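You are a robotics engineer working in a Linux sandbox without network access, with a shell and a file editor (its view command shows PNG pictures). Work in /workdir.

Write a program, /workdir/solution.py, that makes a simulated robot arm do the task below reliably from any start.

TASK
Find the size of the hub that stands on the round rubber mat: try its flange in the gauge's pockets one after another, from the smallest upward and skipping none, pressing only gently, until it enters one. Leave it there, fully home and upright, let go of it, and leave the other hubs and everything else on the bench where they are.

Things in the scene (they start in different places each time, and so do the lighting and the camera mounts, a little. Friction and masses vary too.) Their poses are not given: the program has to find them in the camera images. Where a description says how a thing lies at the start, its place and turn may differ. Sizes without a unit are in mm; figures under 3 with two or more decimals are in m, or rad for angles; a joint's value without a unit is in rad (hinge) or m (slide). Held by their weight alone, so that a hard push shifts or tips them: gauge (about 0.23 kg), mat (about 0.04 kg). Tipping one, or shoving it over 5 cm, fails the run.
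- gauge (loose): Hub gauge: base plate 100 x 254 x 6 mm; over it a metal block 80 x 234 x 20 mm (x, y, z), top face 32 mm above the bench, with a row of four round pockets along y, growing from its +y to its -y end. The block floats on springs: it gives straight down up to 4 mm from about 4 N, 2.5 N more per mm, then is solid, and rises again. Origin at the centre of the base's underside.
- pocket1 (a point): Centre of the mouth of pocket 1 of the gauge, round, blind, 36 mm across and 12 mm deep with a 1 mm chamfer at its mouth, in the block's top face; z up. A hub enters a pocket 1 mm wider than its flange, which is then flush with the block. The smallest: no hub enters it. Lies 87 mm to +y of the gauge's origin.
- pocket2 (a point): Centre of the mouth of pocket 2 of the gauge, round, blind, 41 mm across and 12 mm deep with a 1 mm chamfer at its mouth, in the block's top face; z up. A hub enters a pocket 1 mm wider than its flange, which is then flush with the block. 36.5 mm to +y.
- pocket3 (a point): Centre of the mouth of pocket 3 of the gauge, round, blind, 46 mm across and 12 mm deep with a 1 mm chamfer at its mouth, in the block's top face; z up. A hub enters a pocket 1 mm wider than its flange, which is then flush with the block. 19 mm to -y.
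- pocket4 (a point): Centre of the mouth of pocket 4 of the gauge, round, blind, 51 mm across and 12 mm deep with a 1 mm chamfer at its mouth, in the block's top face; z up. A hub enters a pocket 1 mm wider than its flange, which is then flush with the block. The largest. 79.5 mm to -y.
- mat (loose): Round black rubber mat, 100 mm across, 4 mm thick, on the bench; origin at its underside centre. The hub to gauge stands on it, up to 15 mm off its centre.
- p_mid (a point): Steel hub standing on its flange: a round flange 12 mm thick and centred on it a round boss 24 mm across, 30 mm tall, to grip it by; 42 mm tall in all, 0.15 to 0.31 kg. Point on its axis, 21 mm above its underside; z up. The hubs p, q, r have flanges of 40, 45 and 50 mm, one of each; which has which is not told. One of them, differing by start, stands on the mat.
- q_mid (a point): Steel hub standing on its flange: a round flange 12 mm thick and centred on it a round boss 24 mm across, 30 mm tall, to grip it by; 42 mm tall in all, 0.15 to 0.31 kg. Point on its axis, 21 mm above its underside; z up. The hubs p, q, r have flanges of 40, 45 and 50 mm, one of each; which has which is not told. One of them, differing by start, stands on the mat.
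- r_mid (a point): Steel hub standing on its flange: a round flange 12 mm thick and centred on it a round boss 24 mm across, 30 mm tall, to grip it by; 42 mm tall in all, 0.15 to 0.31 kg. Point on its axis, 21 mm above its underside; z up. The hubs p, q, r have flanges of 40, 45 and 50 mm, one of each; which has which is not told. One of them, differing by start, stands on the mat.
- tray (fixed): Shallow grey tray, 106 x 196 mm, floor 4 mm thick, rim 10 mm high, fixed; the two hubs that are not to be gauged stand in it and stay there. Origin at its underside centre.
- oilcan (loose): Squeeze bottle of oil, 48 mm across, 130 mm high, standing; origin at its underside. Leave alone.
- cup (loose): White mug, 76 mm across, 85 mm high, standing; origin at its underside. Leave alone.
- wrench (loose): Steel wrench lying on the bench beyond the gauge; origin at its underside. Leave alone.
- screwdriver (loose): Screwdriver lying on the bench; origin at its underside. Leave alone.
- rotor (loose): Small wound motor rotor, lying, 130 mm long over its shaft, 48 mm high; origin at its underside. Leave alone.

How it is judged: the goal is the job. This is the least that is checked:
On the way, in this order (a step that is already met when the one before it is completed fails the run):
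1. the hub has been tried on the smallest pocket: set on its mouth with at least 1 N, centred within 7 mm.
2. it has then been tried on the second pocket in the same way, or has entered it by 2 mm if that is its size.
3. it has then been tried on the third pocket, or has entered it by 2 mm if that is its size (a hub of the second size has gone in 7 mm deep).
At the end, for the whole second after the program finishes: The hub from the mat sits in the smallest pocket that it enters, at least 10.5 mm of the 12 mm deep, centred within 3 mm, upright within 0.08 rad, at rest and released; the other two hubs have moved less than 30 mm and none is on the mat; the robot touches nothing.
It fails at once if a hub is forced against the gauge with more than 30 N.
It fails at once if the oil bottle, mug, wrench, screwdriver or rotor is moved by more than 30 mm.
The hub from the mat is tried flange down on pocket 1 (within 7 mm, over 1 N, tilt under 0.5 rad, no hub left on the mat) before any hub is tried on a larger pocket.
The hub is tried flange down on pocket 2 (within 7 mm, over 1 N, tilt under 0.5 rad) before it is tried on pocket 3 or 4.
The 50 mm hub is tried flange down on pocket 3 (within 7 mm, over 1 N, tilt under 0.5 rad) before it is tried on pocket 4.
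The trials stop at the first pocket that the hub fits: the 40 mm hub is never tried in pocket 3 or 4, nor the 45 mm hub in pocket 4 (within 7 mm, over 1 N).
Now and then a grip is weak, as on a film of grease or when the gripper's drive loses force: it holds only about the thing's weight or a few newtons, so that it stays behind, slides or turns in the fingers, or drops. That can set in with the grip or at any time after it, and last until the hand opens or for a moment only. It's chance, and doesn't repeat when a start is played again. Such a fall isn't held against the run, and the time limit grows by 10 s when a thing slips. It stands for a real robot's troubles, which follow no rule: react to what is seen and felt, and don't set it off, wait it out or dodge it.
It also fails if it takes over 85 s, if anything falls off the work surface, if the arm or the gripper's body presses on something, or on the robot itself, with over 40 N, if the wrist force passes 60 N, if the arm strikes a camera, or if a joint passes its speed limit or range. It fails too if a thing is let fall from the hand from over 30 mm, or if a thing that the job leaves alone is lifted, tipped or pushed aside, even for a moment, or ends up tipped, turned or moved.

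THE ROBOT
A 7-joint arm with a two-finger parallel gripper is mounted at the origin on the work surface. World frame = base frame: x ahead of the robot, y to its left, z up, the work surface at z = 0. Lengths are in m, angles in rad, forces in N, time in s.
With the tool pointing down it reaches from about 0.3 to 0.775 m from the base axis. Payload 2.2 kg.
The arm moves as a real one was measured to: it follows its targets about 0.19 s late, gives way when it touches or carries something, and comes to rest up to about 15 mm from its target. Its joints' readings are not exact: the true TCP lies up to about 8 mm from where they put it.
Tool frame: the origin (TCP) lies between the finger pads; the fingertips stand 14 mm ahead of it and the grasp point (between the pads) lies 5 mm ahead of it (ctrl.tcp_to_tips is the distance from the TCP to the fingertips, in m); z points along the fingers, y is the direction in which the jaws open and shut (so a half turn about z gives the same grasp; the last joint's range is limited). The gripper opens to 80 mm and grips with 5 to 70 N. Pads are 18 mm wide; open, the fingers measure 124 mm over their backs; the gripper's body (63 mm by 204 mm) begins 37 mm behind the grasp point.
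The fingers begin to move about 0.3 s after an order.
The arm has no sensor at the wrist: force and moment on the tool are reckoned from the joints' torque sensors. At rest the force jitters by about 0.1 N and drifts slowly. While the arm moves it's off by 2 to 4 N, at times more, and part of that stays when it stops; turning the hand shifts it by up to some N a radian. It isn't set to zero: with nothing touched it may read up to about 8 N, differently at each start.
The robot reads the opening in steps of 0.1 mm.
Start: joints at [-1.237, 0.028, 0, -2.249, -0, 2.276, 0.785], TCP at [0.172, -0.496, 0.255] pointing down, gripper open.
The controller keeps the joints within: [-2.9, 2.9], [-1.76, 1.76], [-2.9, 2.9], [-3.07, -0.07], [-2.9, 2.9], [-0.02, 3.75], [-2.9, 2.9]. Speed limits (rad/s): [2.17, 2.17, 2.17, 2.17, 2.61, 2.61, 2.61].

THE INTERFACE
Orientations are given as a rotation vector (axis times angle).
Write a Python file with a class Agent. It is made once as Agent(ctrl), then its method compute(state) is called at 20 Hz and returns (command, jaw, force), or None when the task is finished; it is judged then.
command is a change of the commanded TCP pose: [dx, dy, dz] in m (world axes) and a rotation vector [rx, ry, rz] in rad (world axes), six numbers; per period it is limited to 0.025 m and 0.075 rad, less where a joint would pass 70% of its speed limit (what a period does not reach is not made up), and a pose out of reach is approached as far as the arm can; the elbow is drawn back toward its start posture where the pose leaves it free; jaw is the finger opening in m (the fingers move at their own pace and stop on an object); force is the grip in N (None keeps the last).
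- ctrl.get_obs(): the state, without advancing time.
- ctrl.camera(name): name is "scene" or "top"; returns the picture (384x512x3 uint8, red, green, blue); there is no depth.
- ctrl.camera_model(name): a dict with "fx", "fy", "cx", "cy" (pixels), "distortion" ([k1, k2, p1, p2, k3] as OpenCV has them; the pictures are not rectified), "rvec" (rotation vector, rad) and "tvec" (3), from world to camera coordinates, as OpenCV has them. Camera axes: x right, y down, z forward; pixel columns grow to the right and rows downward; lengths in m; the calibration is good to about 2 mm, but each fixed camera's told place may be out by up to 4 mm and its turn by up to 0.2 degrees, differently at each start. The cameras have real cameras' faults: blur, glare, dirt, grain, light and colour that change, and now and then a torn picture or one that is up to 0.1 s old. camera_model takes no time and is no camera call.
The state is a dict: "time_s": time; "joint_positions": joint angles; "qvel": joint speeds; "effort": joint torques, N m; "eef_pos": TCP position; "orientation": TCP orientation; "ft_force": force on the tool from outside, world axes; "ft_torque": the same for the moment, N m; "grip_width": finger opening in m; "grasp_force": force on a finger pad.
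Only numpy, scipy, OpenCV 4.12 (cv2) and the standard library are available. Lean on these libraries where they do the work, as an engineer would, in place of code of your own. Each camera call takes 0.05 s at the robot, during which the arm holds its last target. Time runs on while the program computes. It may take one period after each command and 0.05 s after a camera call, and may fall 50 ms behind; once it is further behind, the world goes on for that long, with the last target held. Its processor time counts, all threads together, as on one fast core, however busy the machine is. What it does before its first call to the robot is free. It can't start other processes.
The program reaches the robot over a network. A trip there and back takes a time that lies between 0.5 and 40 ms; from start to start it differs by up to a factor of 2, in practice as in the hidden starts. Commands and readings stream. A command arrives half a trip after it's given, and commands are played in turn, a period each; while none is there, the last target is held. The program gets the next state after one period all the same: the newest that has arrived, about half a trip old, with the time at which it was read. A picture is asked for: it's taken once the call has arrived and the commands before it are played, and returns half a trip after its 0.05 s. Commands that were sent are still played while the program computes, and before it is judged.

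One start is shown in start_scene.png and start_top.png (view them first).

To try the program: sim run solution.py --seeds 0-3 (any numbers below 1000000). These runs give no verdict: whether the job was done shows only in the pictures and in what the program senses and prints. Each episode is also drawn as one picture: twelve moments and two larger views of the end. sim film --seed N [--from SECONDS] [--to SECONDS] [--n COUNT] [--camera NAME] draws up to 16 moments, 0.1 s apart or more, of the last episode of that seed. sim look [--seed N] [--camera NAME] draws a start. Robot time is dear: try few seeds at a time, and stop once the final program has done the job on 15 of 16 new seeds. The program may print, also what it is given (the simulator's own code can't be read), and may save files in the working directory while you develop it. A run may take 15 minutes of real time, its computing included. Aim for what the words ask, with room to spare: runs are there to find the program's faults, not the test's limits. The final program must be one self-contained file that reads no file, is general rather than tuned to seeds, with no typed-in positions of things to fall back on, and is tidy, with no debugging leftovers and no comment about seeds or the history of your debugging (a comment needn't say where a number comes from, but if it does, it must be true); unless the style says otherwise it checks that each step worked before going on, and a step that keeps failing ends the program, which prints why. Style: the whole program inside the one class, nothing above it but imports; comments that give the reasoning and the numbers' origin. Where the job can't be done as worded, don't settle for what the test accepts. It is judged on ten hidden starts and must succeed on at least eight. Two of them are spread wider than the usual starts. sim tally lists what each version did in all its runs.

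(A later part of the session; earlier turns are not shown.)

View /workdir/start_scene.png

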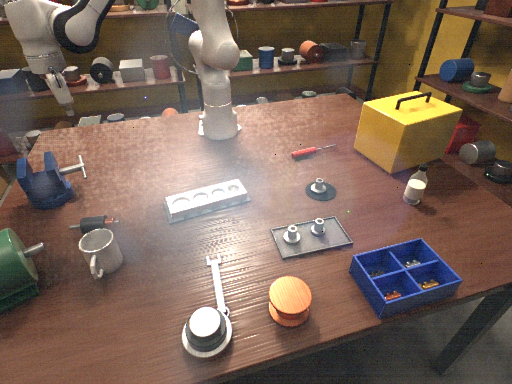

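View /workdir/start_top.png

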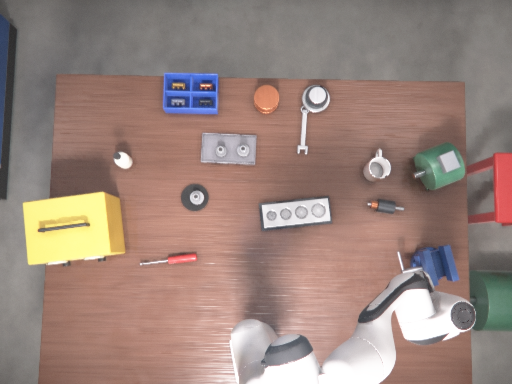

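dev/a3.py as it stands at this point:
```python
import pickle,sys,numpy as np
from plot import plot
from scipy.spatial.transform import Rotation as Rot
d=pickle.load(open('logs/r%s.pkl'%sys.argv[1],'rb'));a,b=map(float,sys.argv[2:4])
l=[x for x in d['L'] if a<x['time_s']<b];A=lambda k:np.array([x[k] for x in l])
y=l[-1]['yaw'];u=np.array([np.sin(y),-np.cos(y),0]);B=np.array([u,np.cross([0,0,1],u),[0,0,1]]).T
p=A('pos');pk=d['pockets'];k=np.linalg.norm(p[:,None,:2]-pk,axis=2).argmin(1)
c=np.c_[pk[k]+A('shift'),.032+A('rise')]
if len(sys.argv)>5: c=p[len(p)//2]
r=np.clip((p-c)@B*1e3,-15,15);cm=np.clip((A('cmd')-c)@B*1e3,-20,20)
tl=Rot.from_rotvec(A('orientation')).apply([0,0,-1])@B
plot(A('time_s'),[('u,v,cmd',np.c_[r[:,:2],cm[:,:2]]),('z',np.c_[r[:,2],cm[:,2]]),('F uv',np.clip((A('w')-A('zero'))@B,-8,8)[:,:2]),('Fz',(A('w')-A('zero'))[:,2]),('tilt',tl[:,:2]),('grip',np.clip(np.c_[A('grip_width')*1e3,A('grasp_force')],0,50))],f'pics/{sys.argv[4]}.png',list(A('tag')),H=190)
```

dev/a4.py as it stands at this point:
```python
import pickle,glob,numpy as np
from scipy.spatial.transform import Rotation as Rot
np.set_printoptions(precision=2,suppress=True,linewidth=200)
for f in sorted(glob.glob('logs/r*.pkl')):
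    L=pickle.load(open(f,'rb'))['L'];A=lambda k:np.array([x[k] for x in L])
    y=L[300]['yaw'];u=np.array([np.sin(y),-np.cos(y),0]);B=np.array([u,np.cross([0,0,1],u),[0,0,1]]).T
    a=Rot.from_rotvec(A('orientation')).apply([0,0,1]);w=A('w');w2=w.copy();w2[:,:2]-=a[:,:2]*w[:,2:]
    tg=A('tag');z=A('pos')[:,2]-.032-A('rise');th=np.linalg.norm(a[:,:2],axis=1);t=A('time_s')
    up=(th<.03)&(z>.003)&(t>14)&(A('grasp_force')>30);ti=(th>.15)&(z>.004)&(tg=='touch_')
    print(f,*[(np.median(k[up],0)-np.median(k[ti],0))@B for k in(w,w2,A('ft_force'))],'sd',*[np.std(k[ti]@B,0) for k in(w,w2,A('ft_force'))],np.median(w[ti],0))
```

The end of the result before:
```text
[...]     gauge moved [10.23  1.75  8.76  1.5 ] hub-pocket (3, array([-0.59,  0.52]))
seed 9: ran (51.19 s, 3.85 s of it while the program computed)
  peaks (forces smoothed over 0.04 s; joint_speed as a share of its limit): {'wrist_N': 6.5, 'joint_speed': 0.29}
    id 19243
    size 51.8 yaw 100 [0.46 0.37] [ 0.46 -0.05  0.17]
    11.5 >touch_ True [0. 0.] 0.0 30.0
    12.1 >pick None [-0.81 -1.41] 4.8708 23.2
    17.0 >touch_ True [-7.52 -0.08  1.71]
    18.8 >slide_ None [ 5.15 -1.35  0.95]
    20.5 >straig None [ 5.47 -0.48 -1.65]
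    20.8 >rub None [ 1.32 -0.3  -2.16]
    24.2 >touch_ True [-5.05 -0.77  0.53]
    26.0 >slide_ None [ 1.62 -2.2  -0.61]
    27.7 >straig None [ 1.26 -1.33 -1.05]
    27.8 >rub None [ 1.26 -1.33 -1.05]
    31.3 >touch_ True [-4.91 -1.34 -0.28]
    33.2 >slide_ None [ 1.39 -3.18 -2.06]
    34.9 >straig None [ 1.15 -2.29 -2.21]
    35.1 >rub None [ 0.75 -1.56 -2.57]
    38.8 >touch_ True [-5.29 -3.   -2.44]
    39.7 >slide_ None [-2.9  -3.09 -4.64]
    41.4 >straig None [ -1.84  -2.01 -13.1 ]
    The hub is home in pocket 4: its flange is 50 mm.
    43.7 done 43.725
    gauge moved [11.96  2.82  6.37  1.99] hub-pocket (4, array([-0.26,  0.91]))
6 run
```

```bash
cd /workdir; python3 dev/a3.py 39653 7 32 a0 1; python3 dev/a3.py 31649 14 38 a1; python3 dev/a3.py 56204 15 36 a2;python3 dev/a3.py 15243 15 41 a3; sim film --seed 5 --from 33 --to 62 --n 12 --camera scene; sim film --seed 4 --from 11.5 --to 14 --n 6 --camera scene
```

View /workdir/pics/a0.png

View /workdir/pics/a1.png

View /workdir/pics/a2.png

View /workdir/pics/a3.png

```text
picture: /workdir/pics/part_1_5.png
picture: /workdir/pics/part_2_4.png
```

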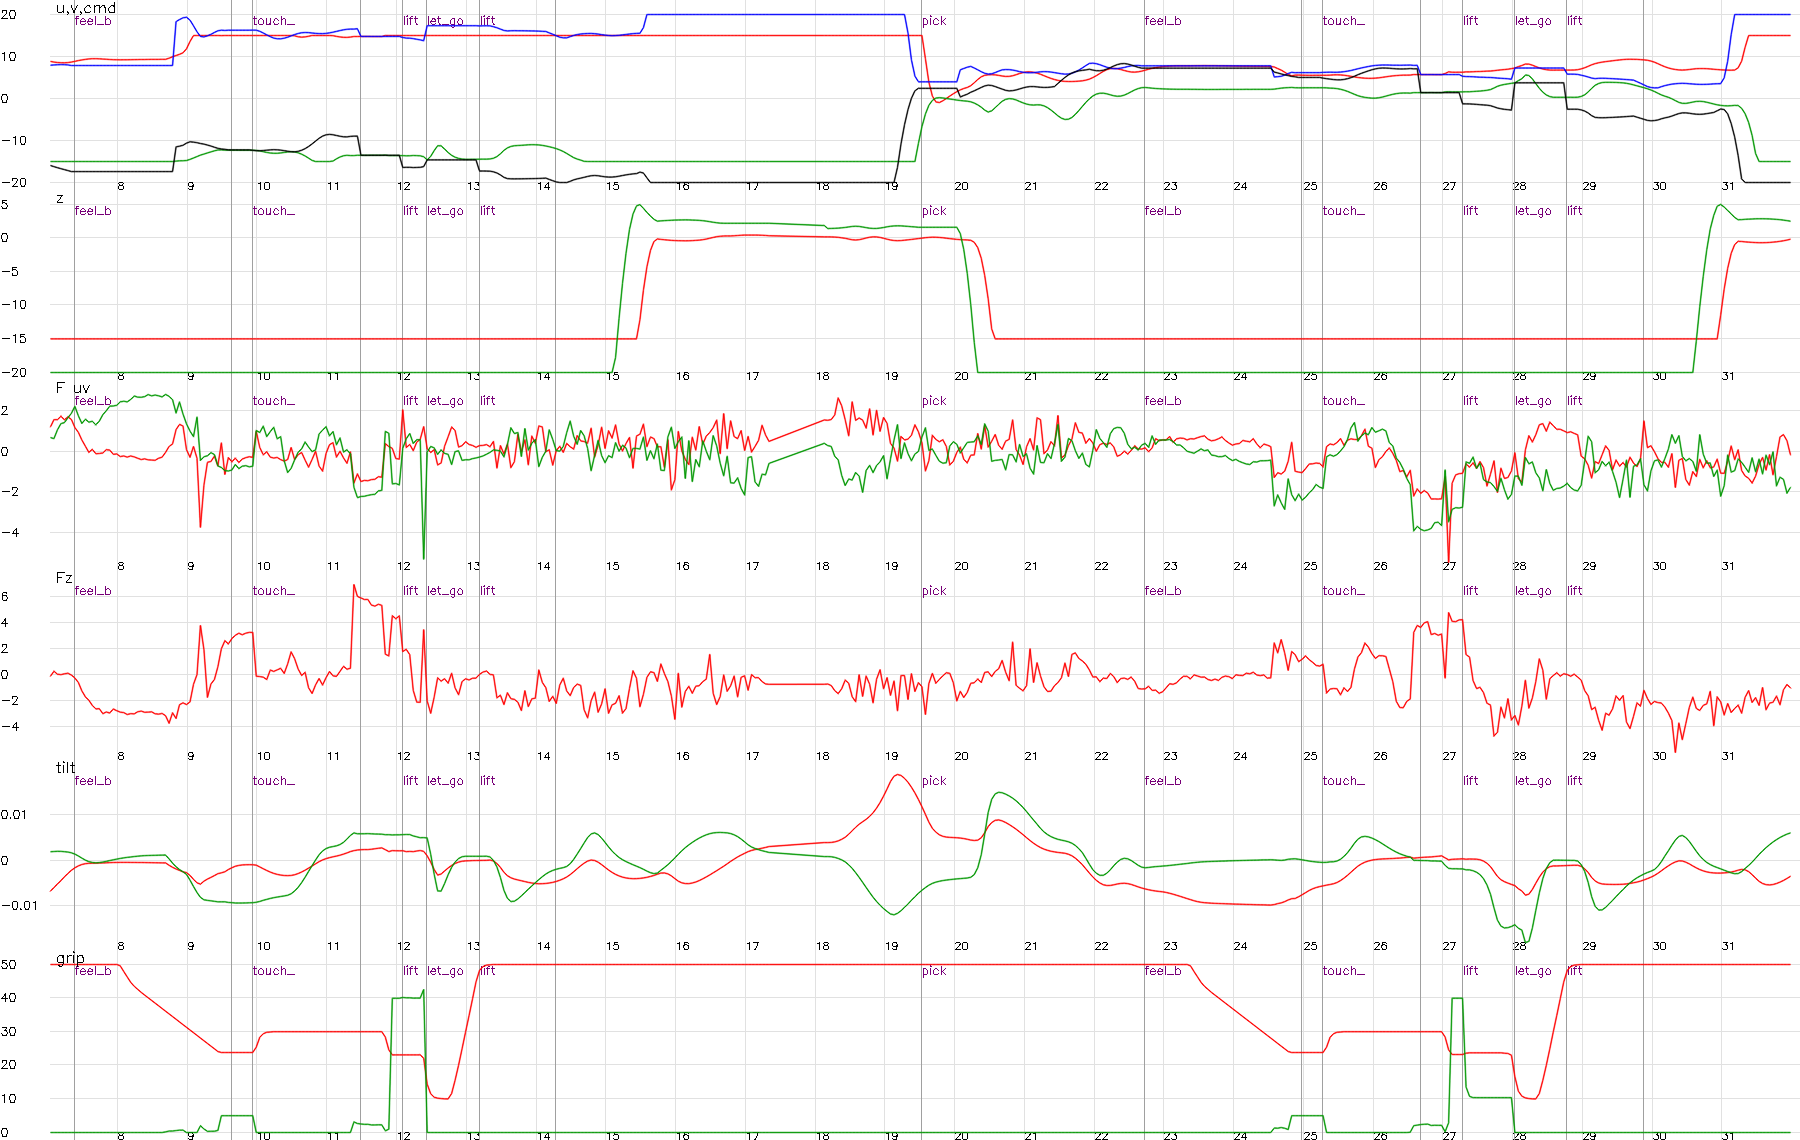

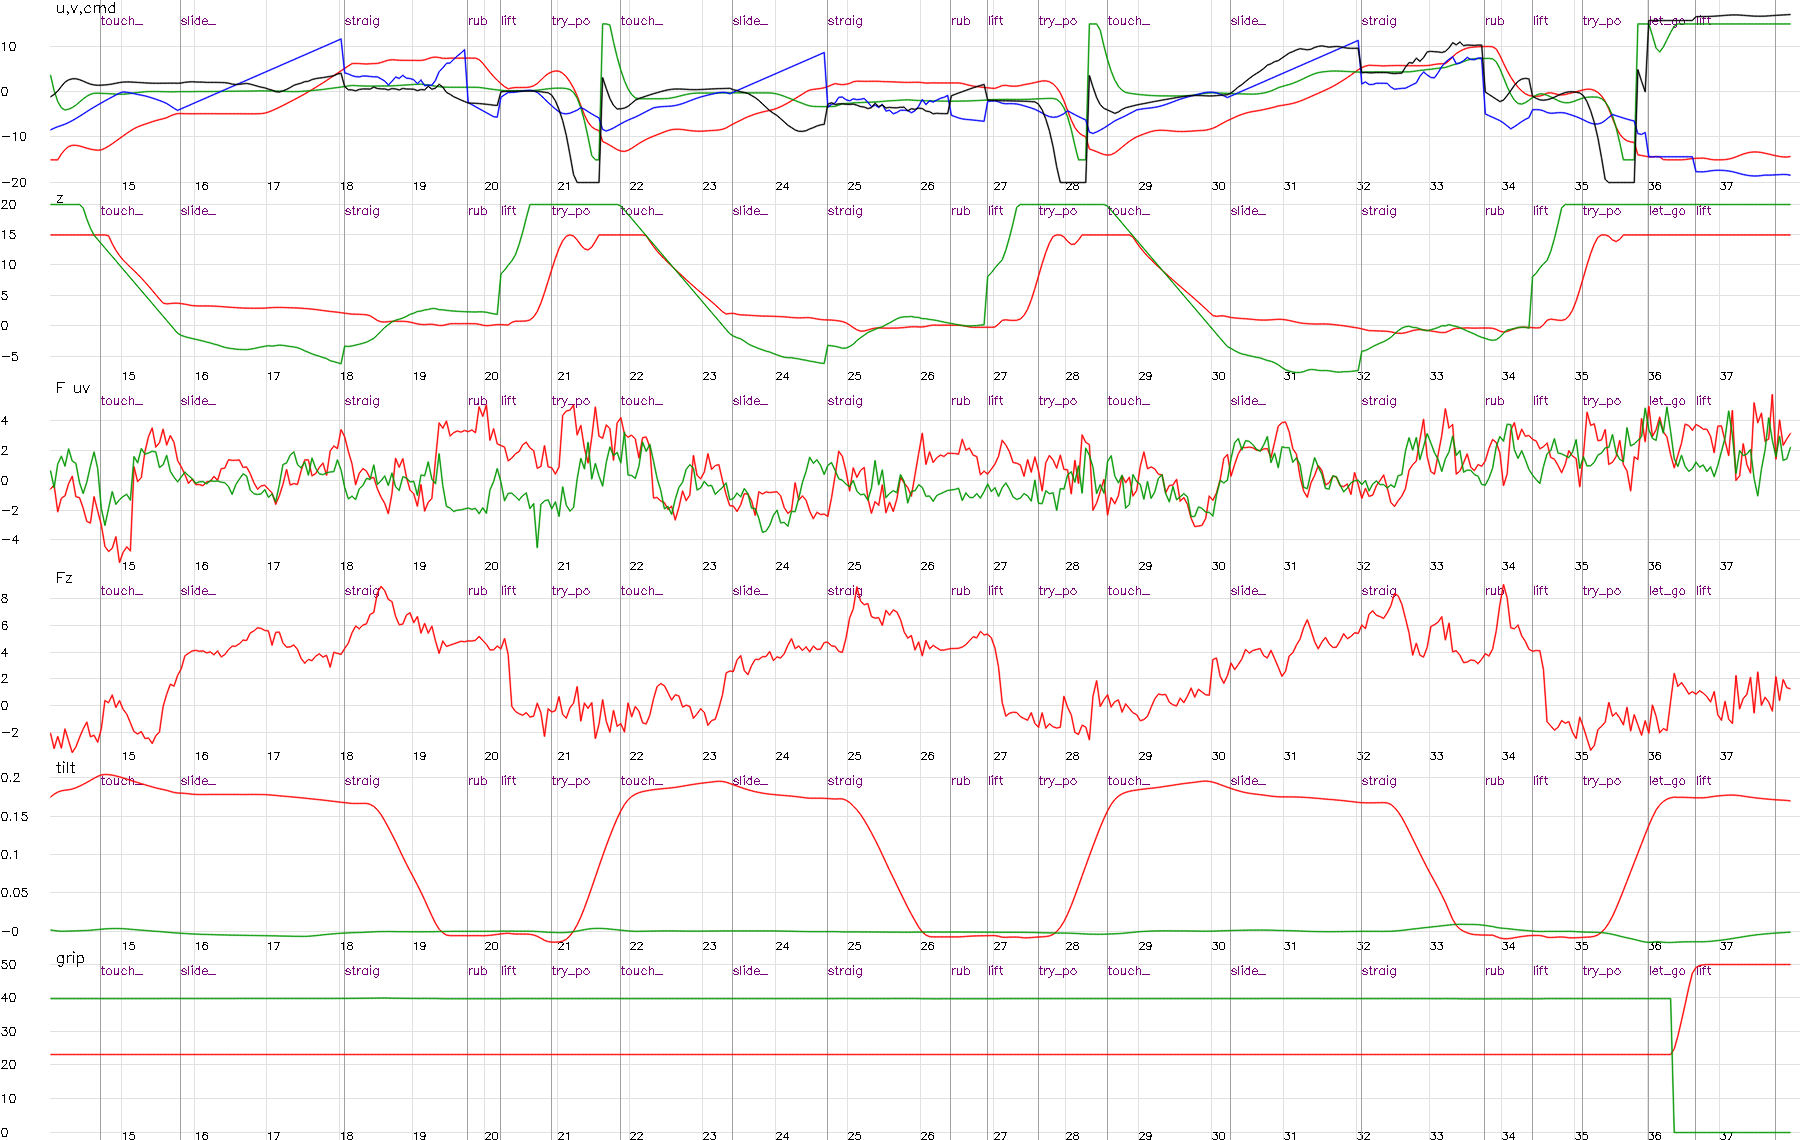

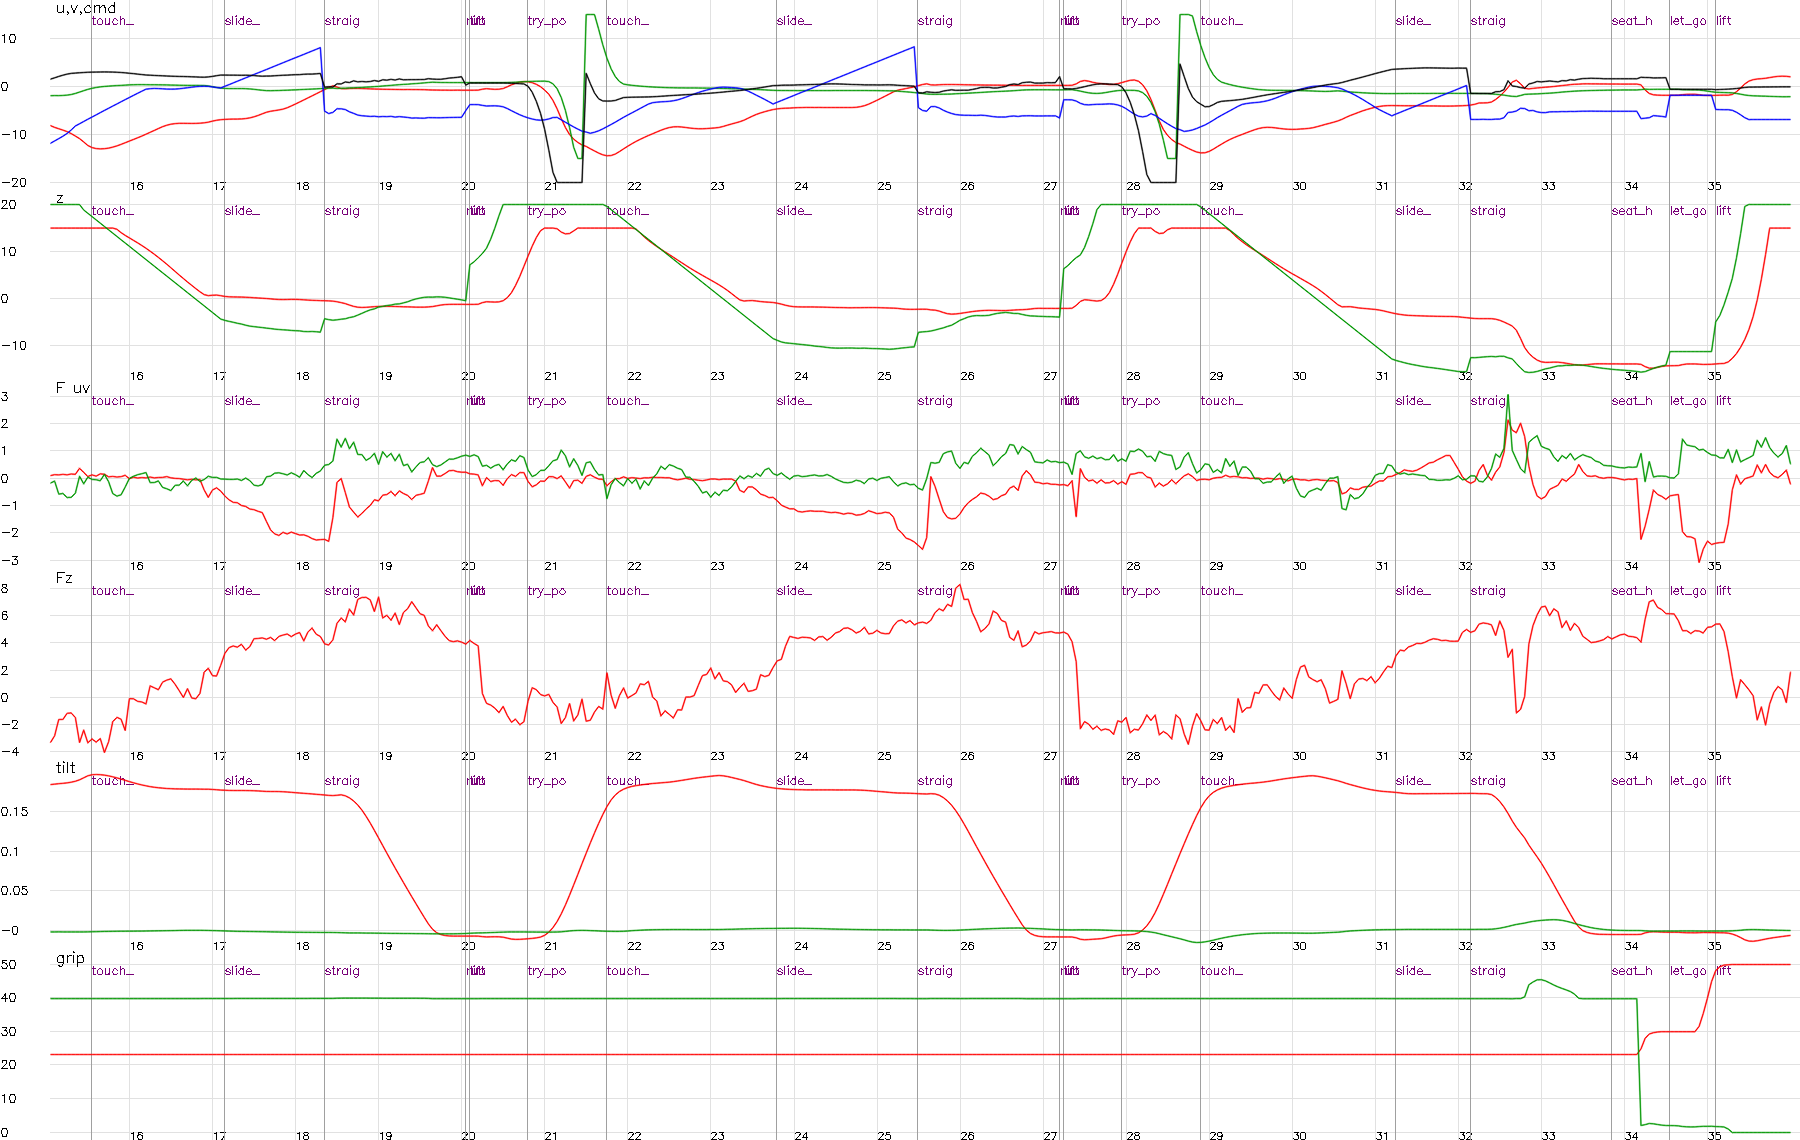

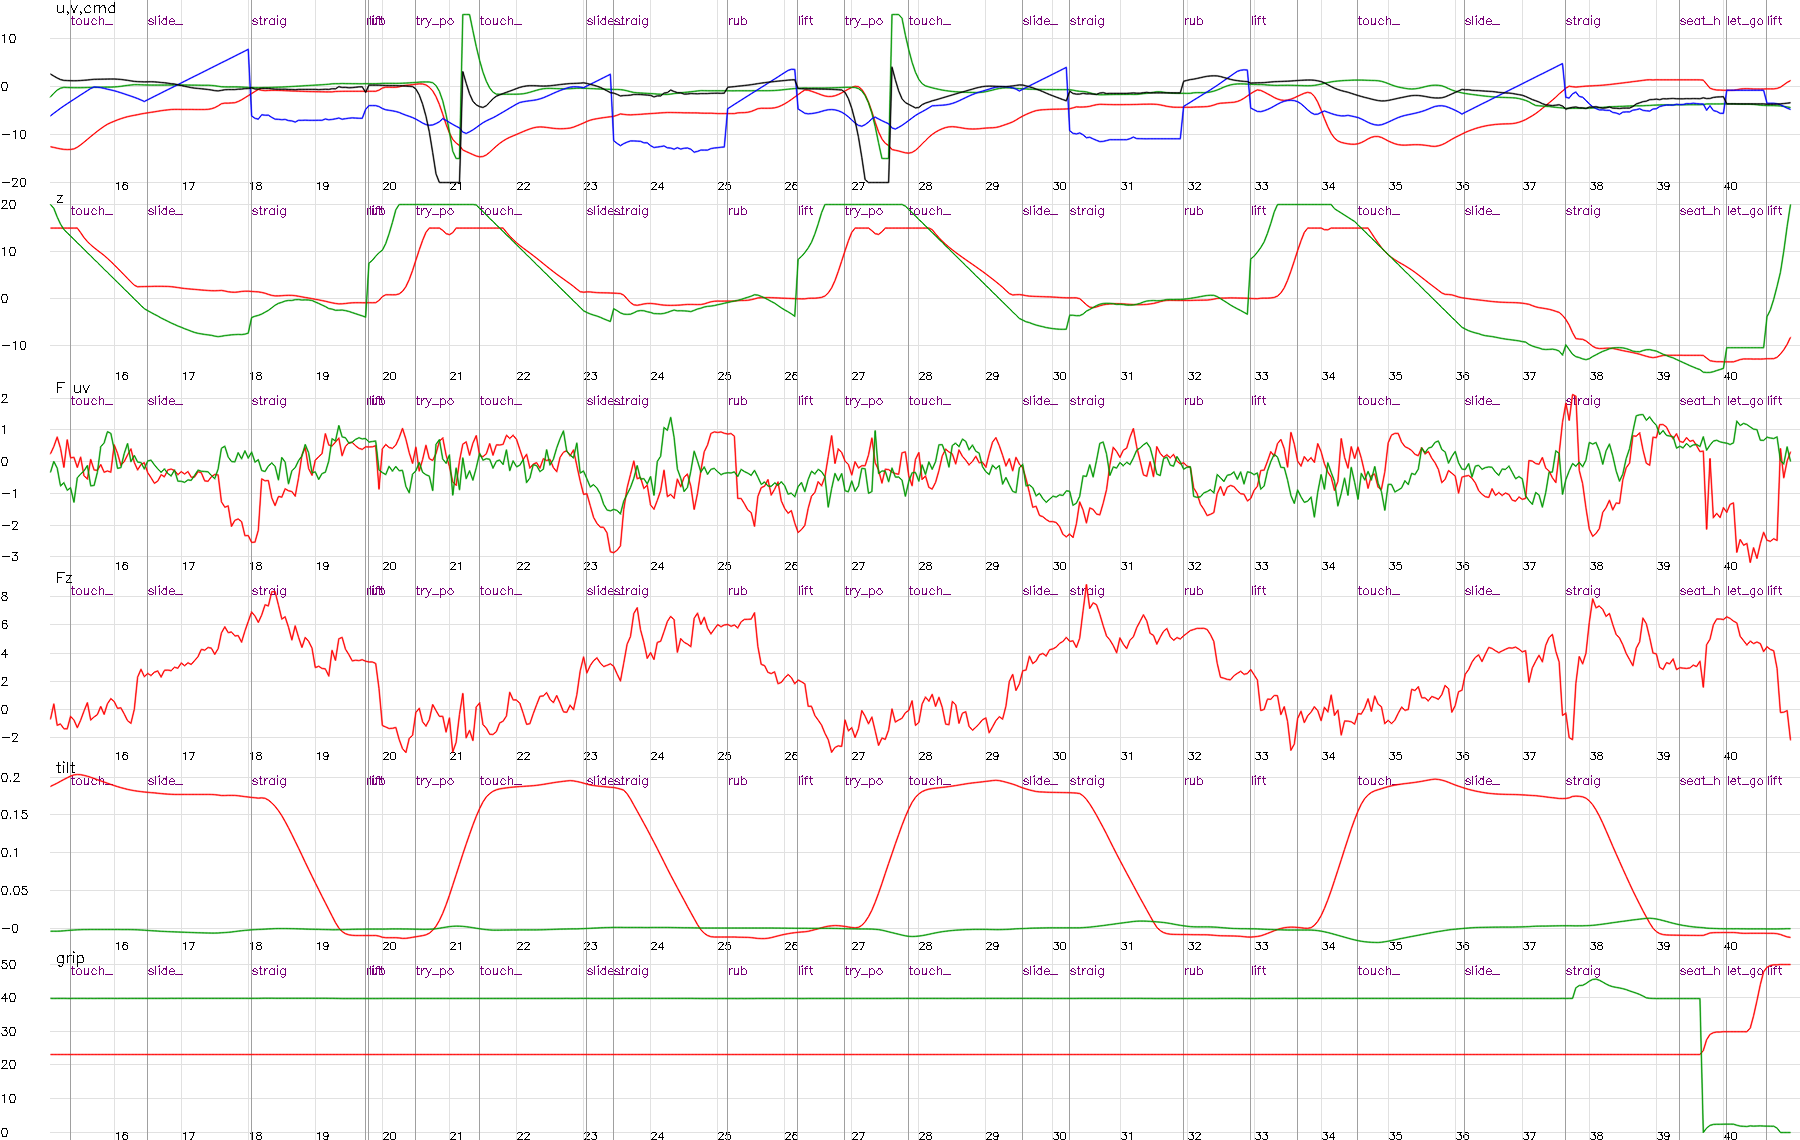

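View /workdir/pics/part_1_5.png

```bash
cd /workdir; cat > dev/imgs.py <<'E'
import pickle,sys,cv2,numpy as np
R=[]
for i in sys.argv[1:]:
    d=pickle.load(open(f'logs/r{i}.pkl','rb'))
    ims=[cv2.resize(im[160:260,150:370,::-1],None,fx=2,fy=2,interpolation=cv2.INTER_CUBIC) for im in d['imgs'][:4]]
    R.append(np.hstack(ims+[ims[0]*0]*(4-len(ims))))
cv2.imwrite('pics/h.png',np.vstack(R))
E
python3 dev/imgs.py 39653 31649 75262 15243 56204 19243; python3 dev/a4.py
```

View /workdir/pics/h.png

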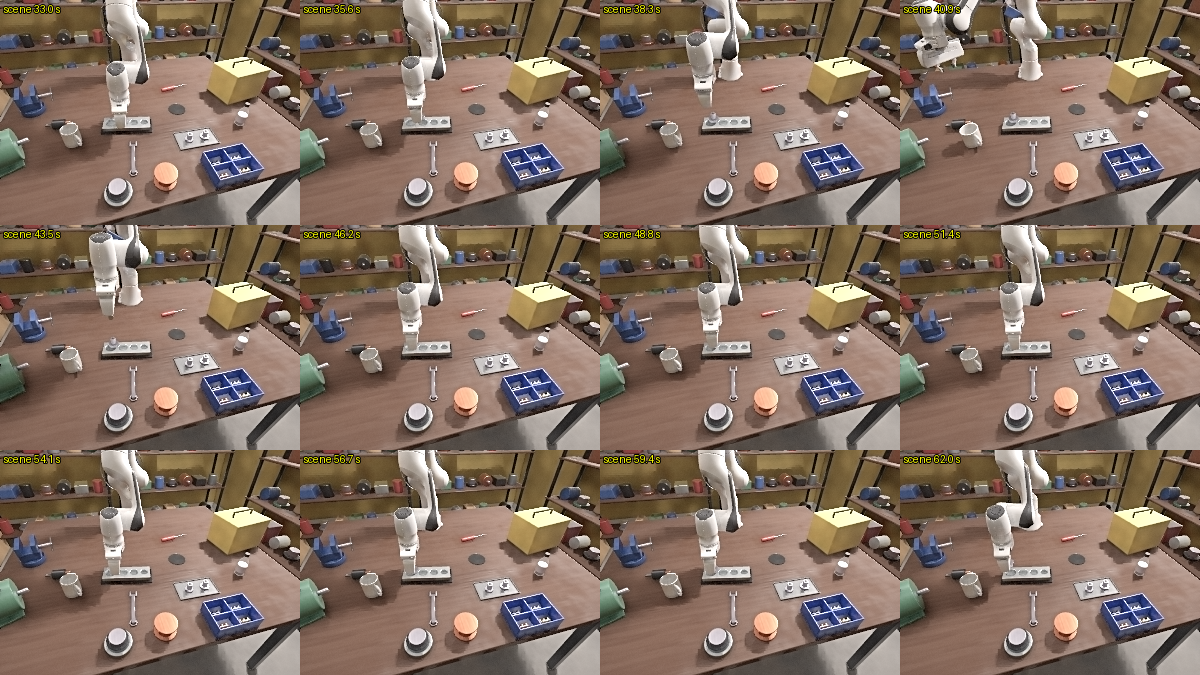

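```text
logs/r15243.pkl [ 0.23 -0.59 -0.69] [ 0.32 -0.59 -0.69] [ 0.21 -0.23 -0.69] sd [0.38 0.52 0.74] [0.34 0.51 0.74] [0.78 1.13 0.74] [-1.25 -1.09 -0.74]
logs/r19243.pkl [ 0.41  0.81 -1.67] [ 0.81  0.83 -1.67] [ 0.14  0.43 -1.67] sd [0.22 0.28 0.67] [0.25 0.28 0.67] [1.03 0.92 0.67] [ 0.93 -0.15 -2.56]
logs/r31649.pkl [ 1.14 -0.47 -1.14] [ 1.55 -0.48 -1.14] [ 0.08 -0.04 -1.14] sd [1.45 1.12 0.85] [1.36 1.12 0.85] [1.   0.79 0.85] [ 0.93 -7.65 -2.06]
logs/r39653.pkl [-0.27  1.18 -0.52] [ 0.32  1.69 -0.52] [-0.41  1.59 -0.52] sd [0.8  0.6  1.22] [0.95 0.68 1.22] [0.83 0.91 1.22] [ 0.52  0.6  -3.61]
logs/r46787.pkl [-1.93  0.11 -2.25] [-1.28  0.16 -2.25] [ 0.1   1.23 -2.25] sd [0.46 0.17 1.01] [0.63 0.16 1.01] [0.92 1.24 1.01] [ 0.95 -0.43 -3.5 ]
logs/r56204.pkl [-0.03  0.42  0.02] [0.   0.43 0.02] [0.13 0.81 0.02] sd [0.05 0.26 0.81] [0.15 0.26 0.81] [0.85 0.81 0.81] [-0.12 -0.95 -0.38]
logs/r57339.pkl [-1.99 -0.15 -1.14] [-1.12 -0.18 -1.14] [-0.09  0.25 -1.14] sd [0.71 0.66 0.88] [0.65 0.66 0.88] [0.91 1.   0.88] [ 0.16 -4.99 -4.62]
logs/r69350.pkl [-1.53 -0.01 -0.88] [-1.18 -0.   -0.88] [ 0.34  0.26 -0.88] sd [0.25 0.33 0.88] [0.28 0.33 0.88] [0.92 0.87 0.88] [ 1.42 -0.23 -1.95]
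logs/r69615.pkl [-1.62  0.05 -0.59] [-1.12  0.03 -0.59] [ 0.57  0.8  -0.59] sd [0.13 0.27 0.71] [0.16 0.27 0.71] [0.88 0.8  0.71] [ 1.17  0.82 -2.47]
logs/r75262.pkl [-0.33  0.99 -0.91] [ 0.02  0.92 -0.91] [ 0.36  0.27 -0.91] sd [1.01 0.84 0.96] [1.13 0.84 0.96] [1.1  0.8  0.96] [-3.51 -1.26 -1.97]
```

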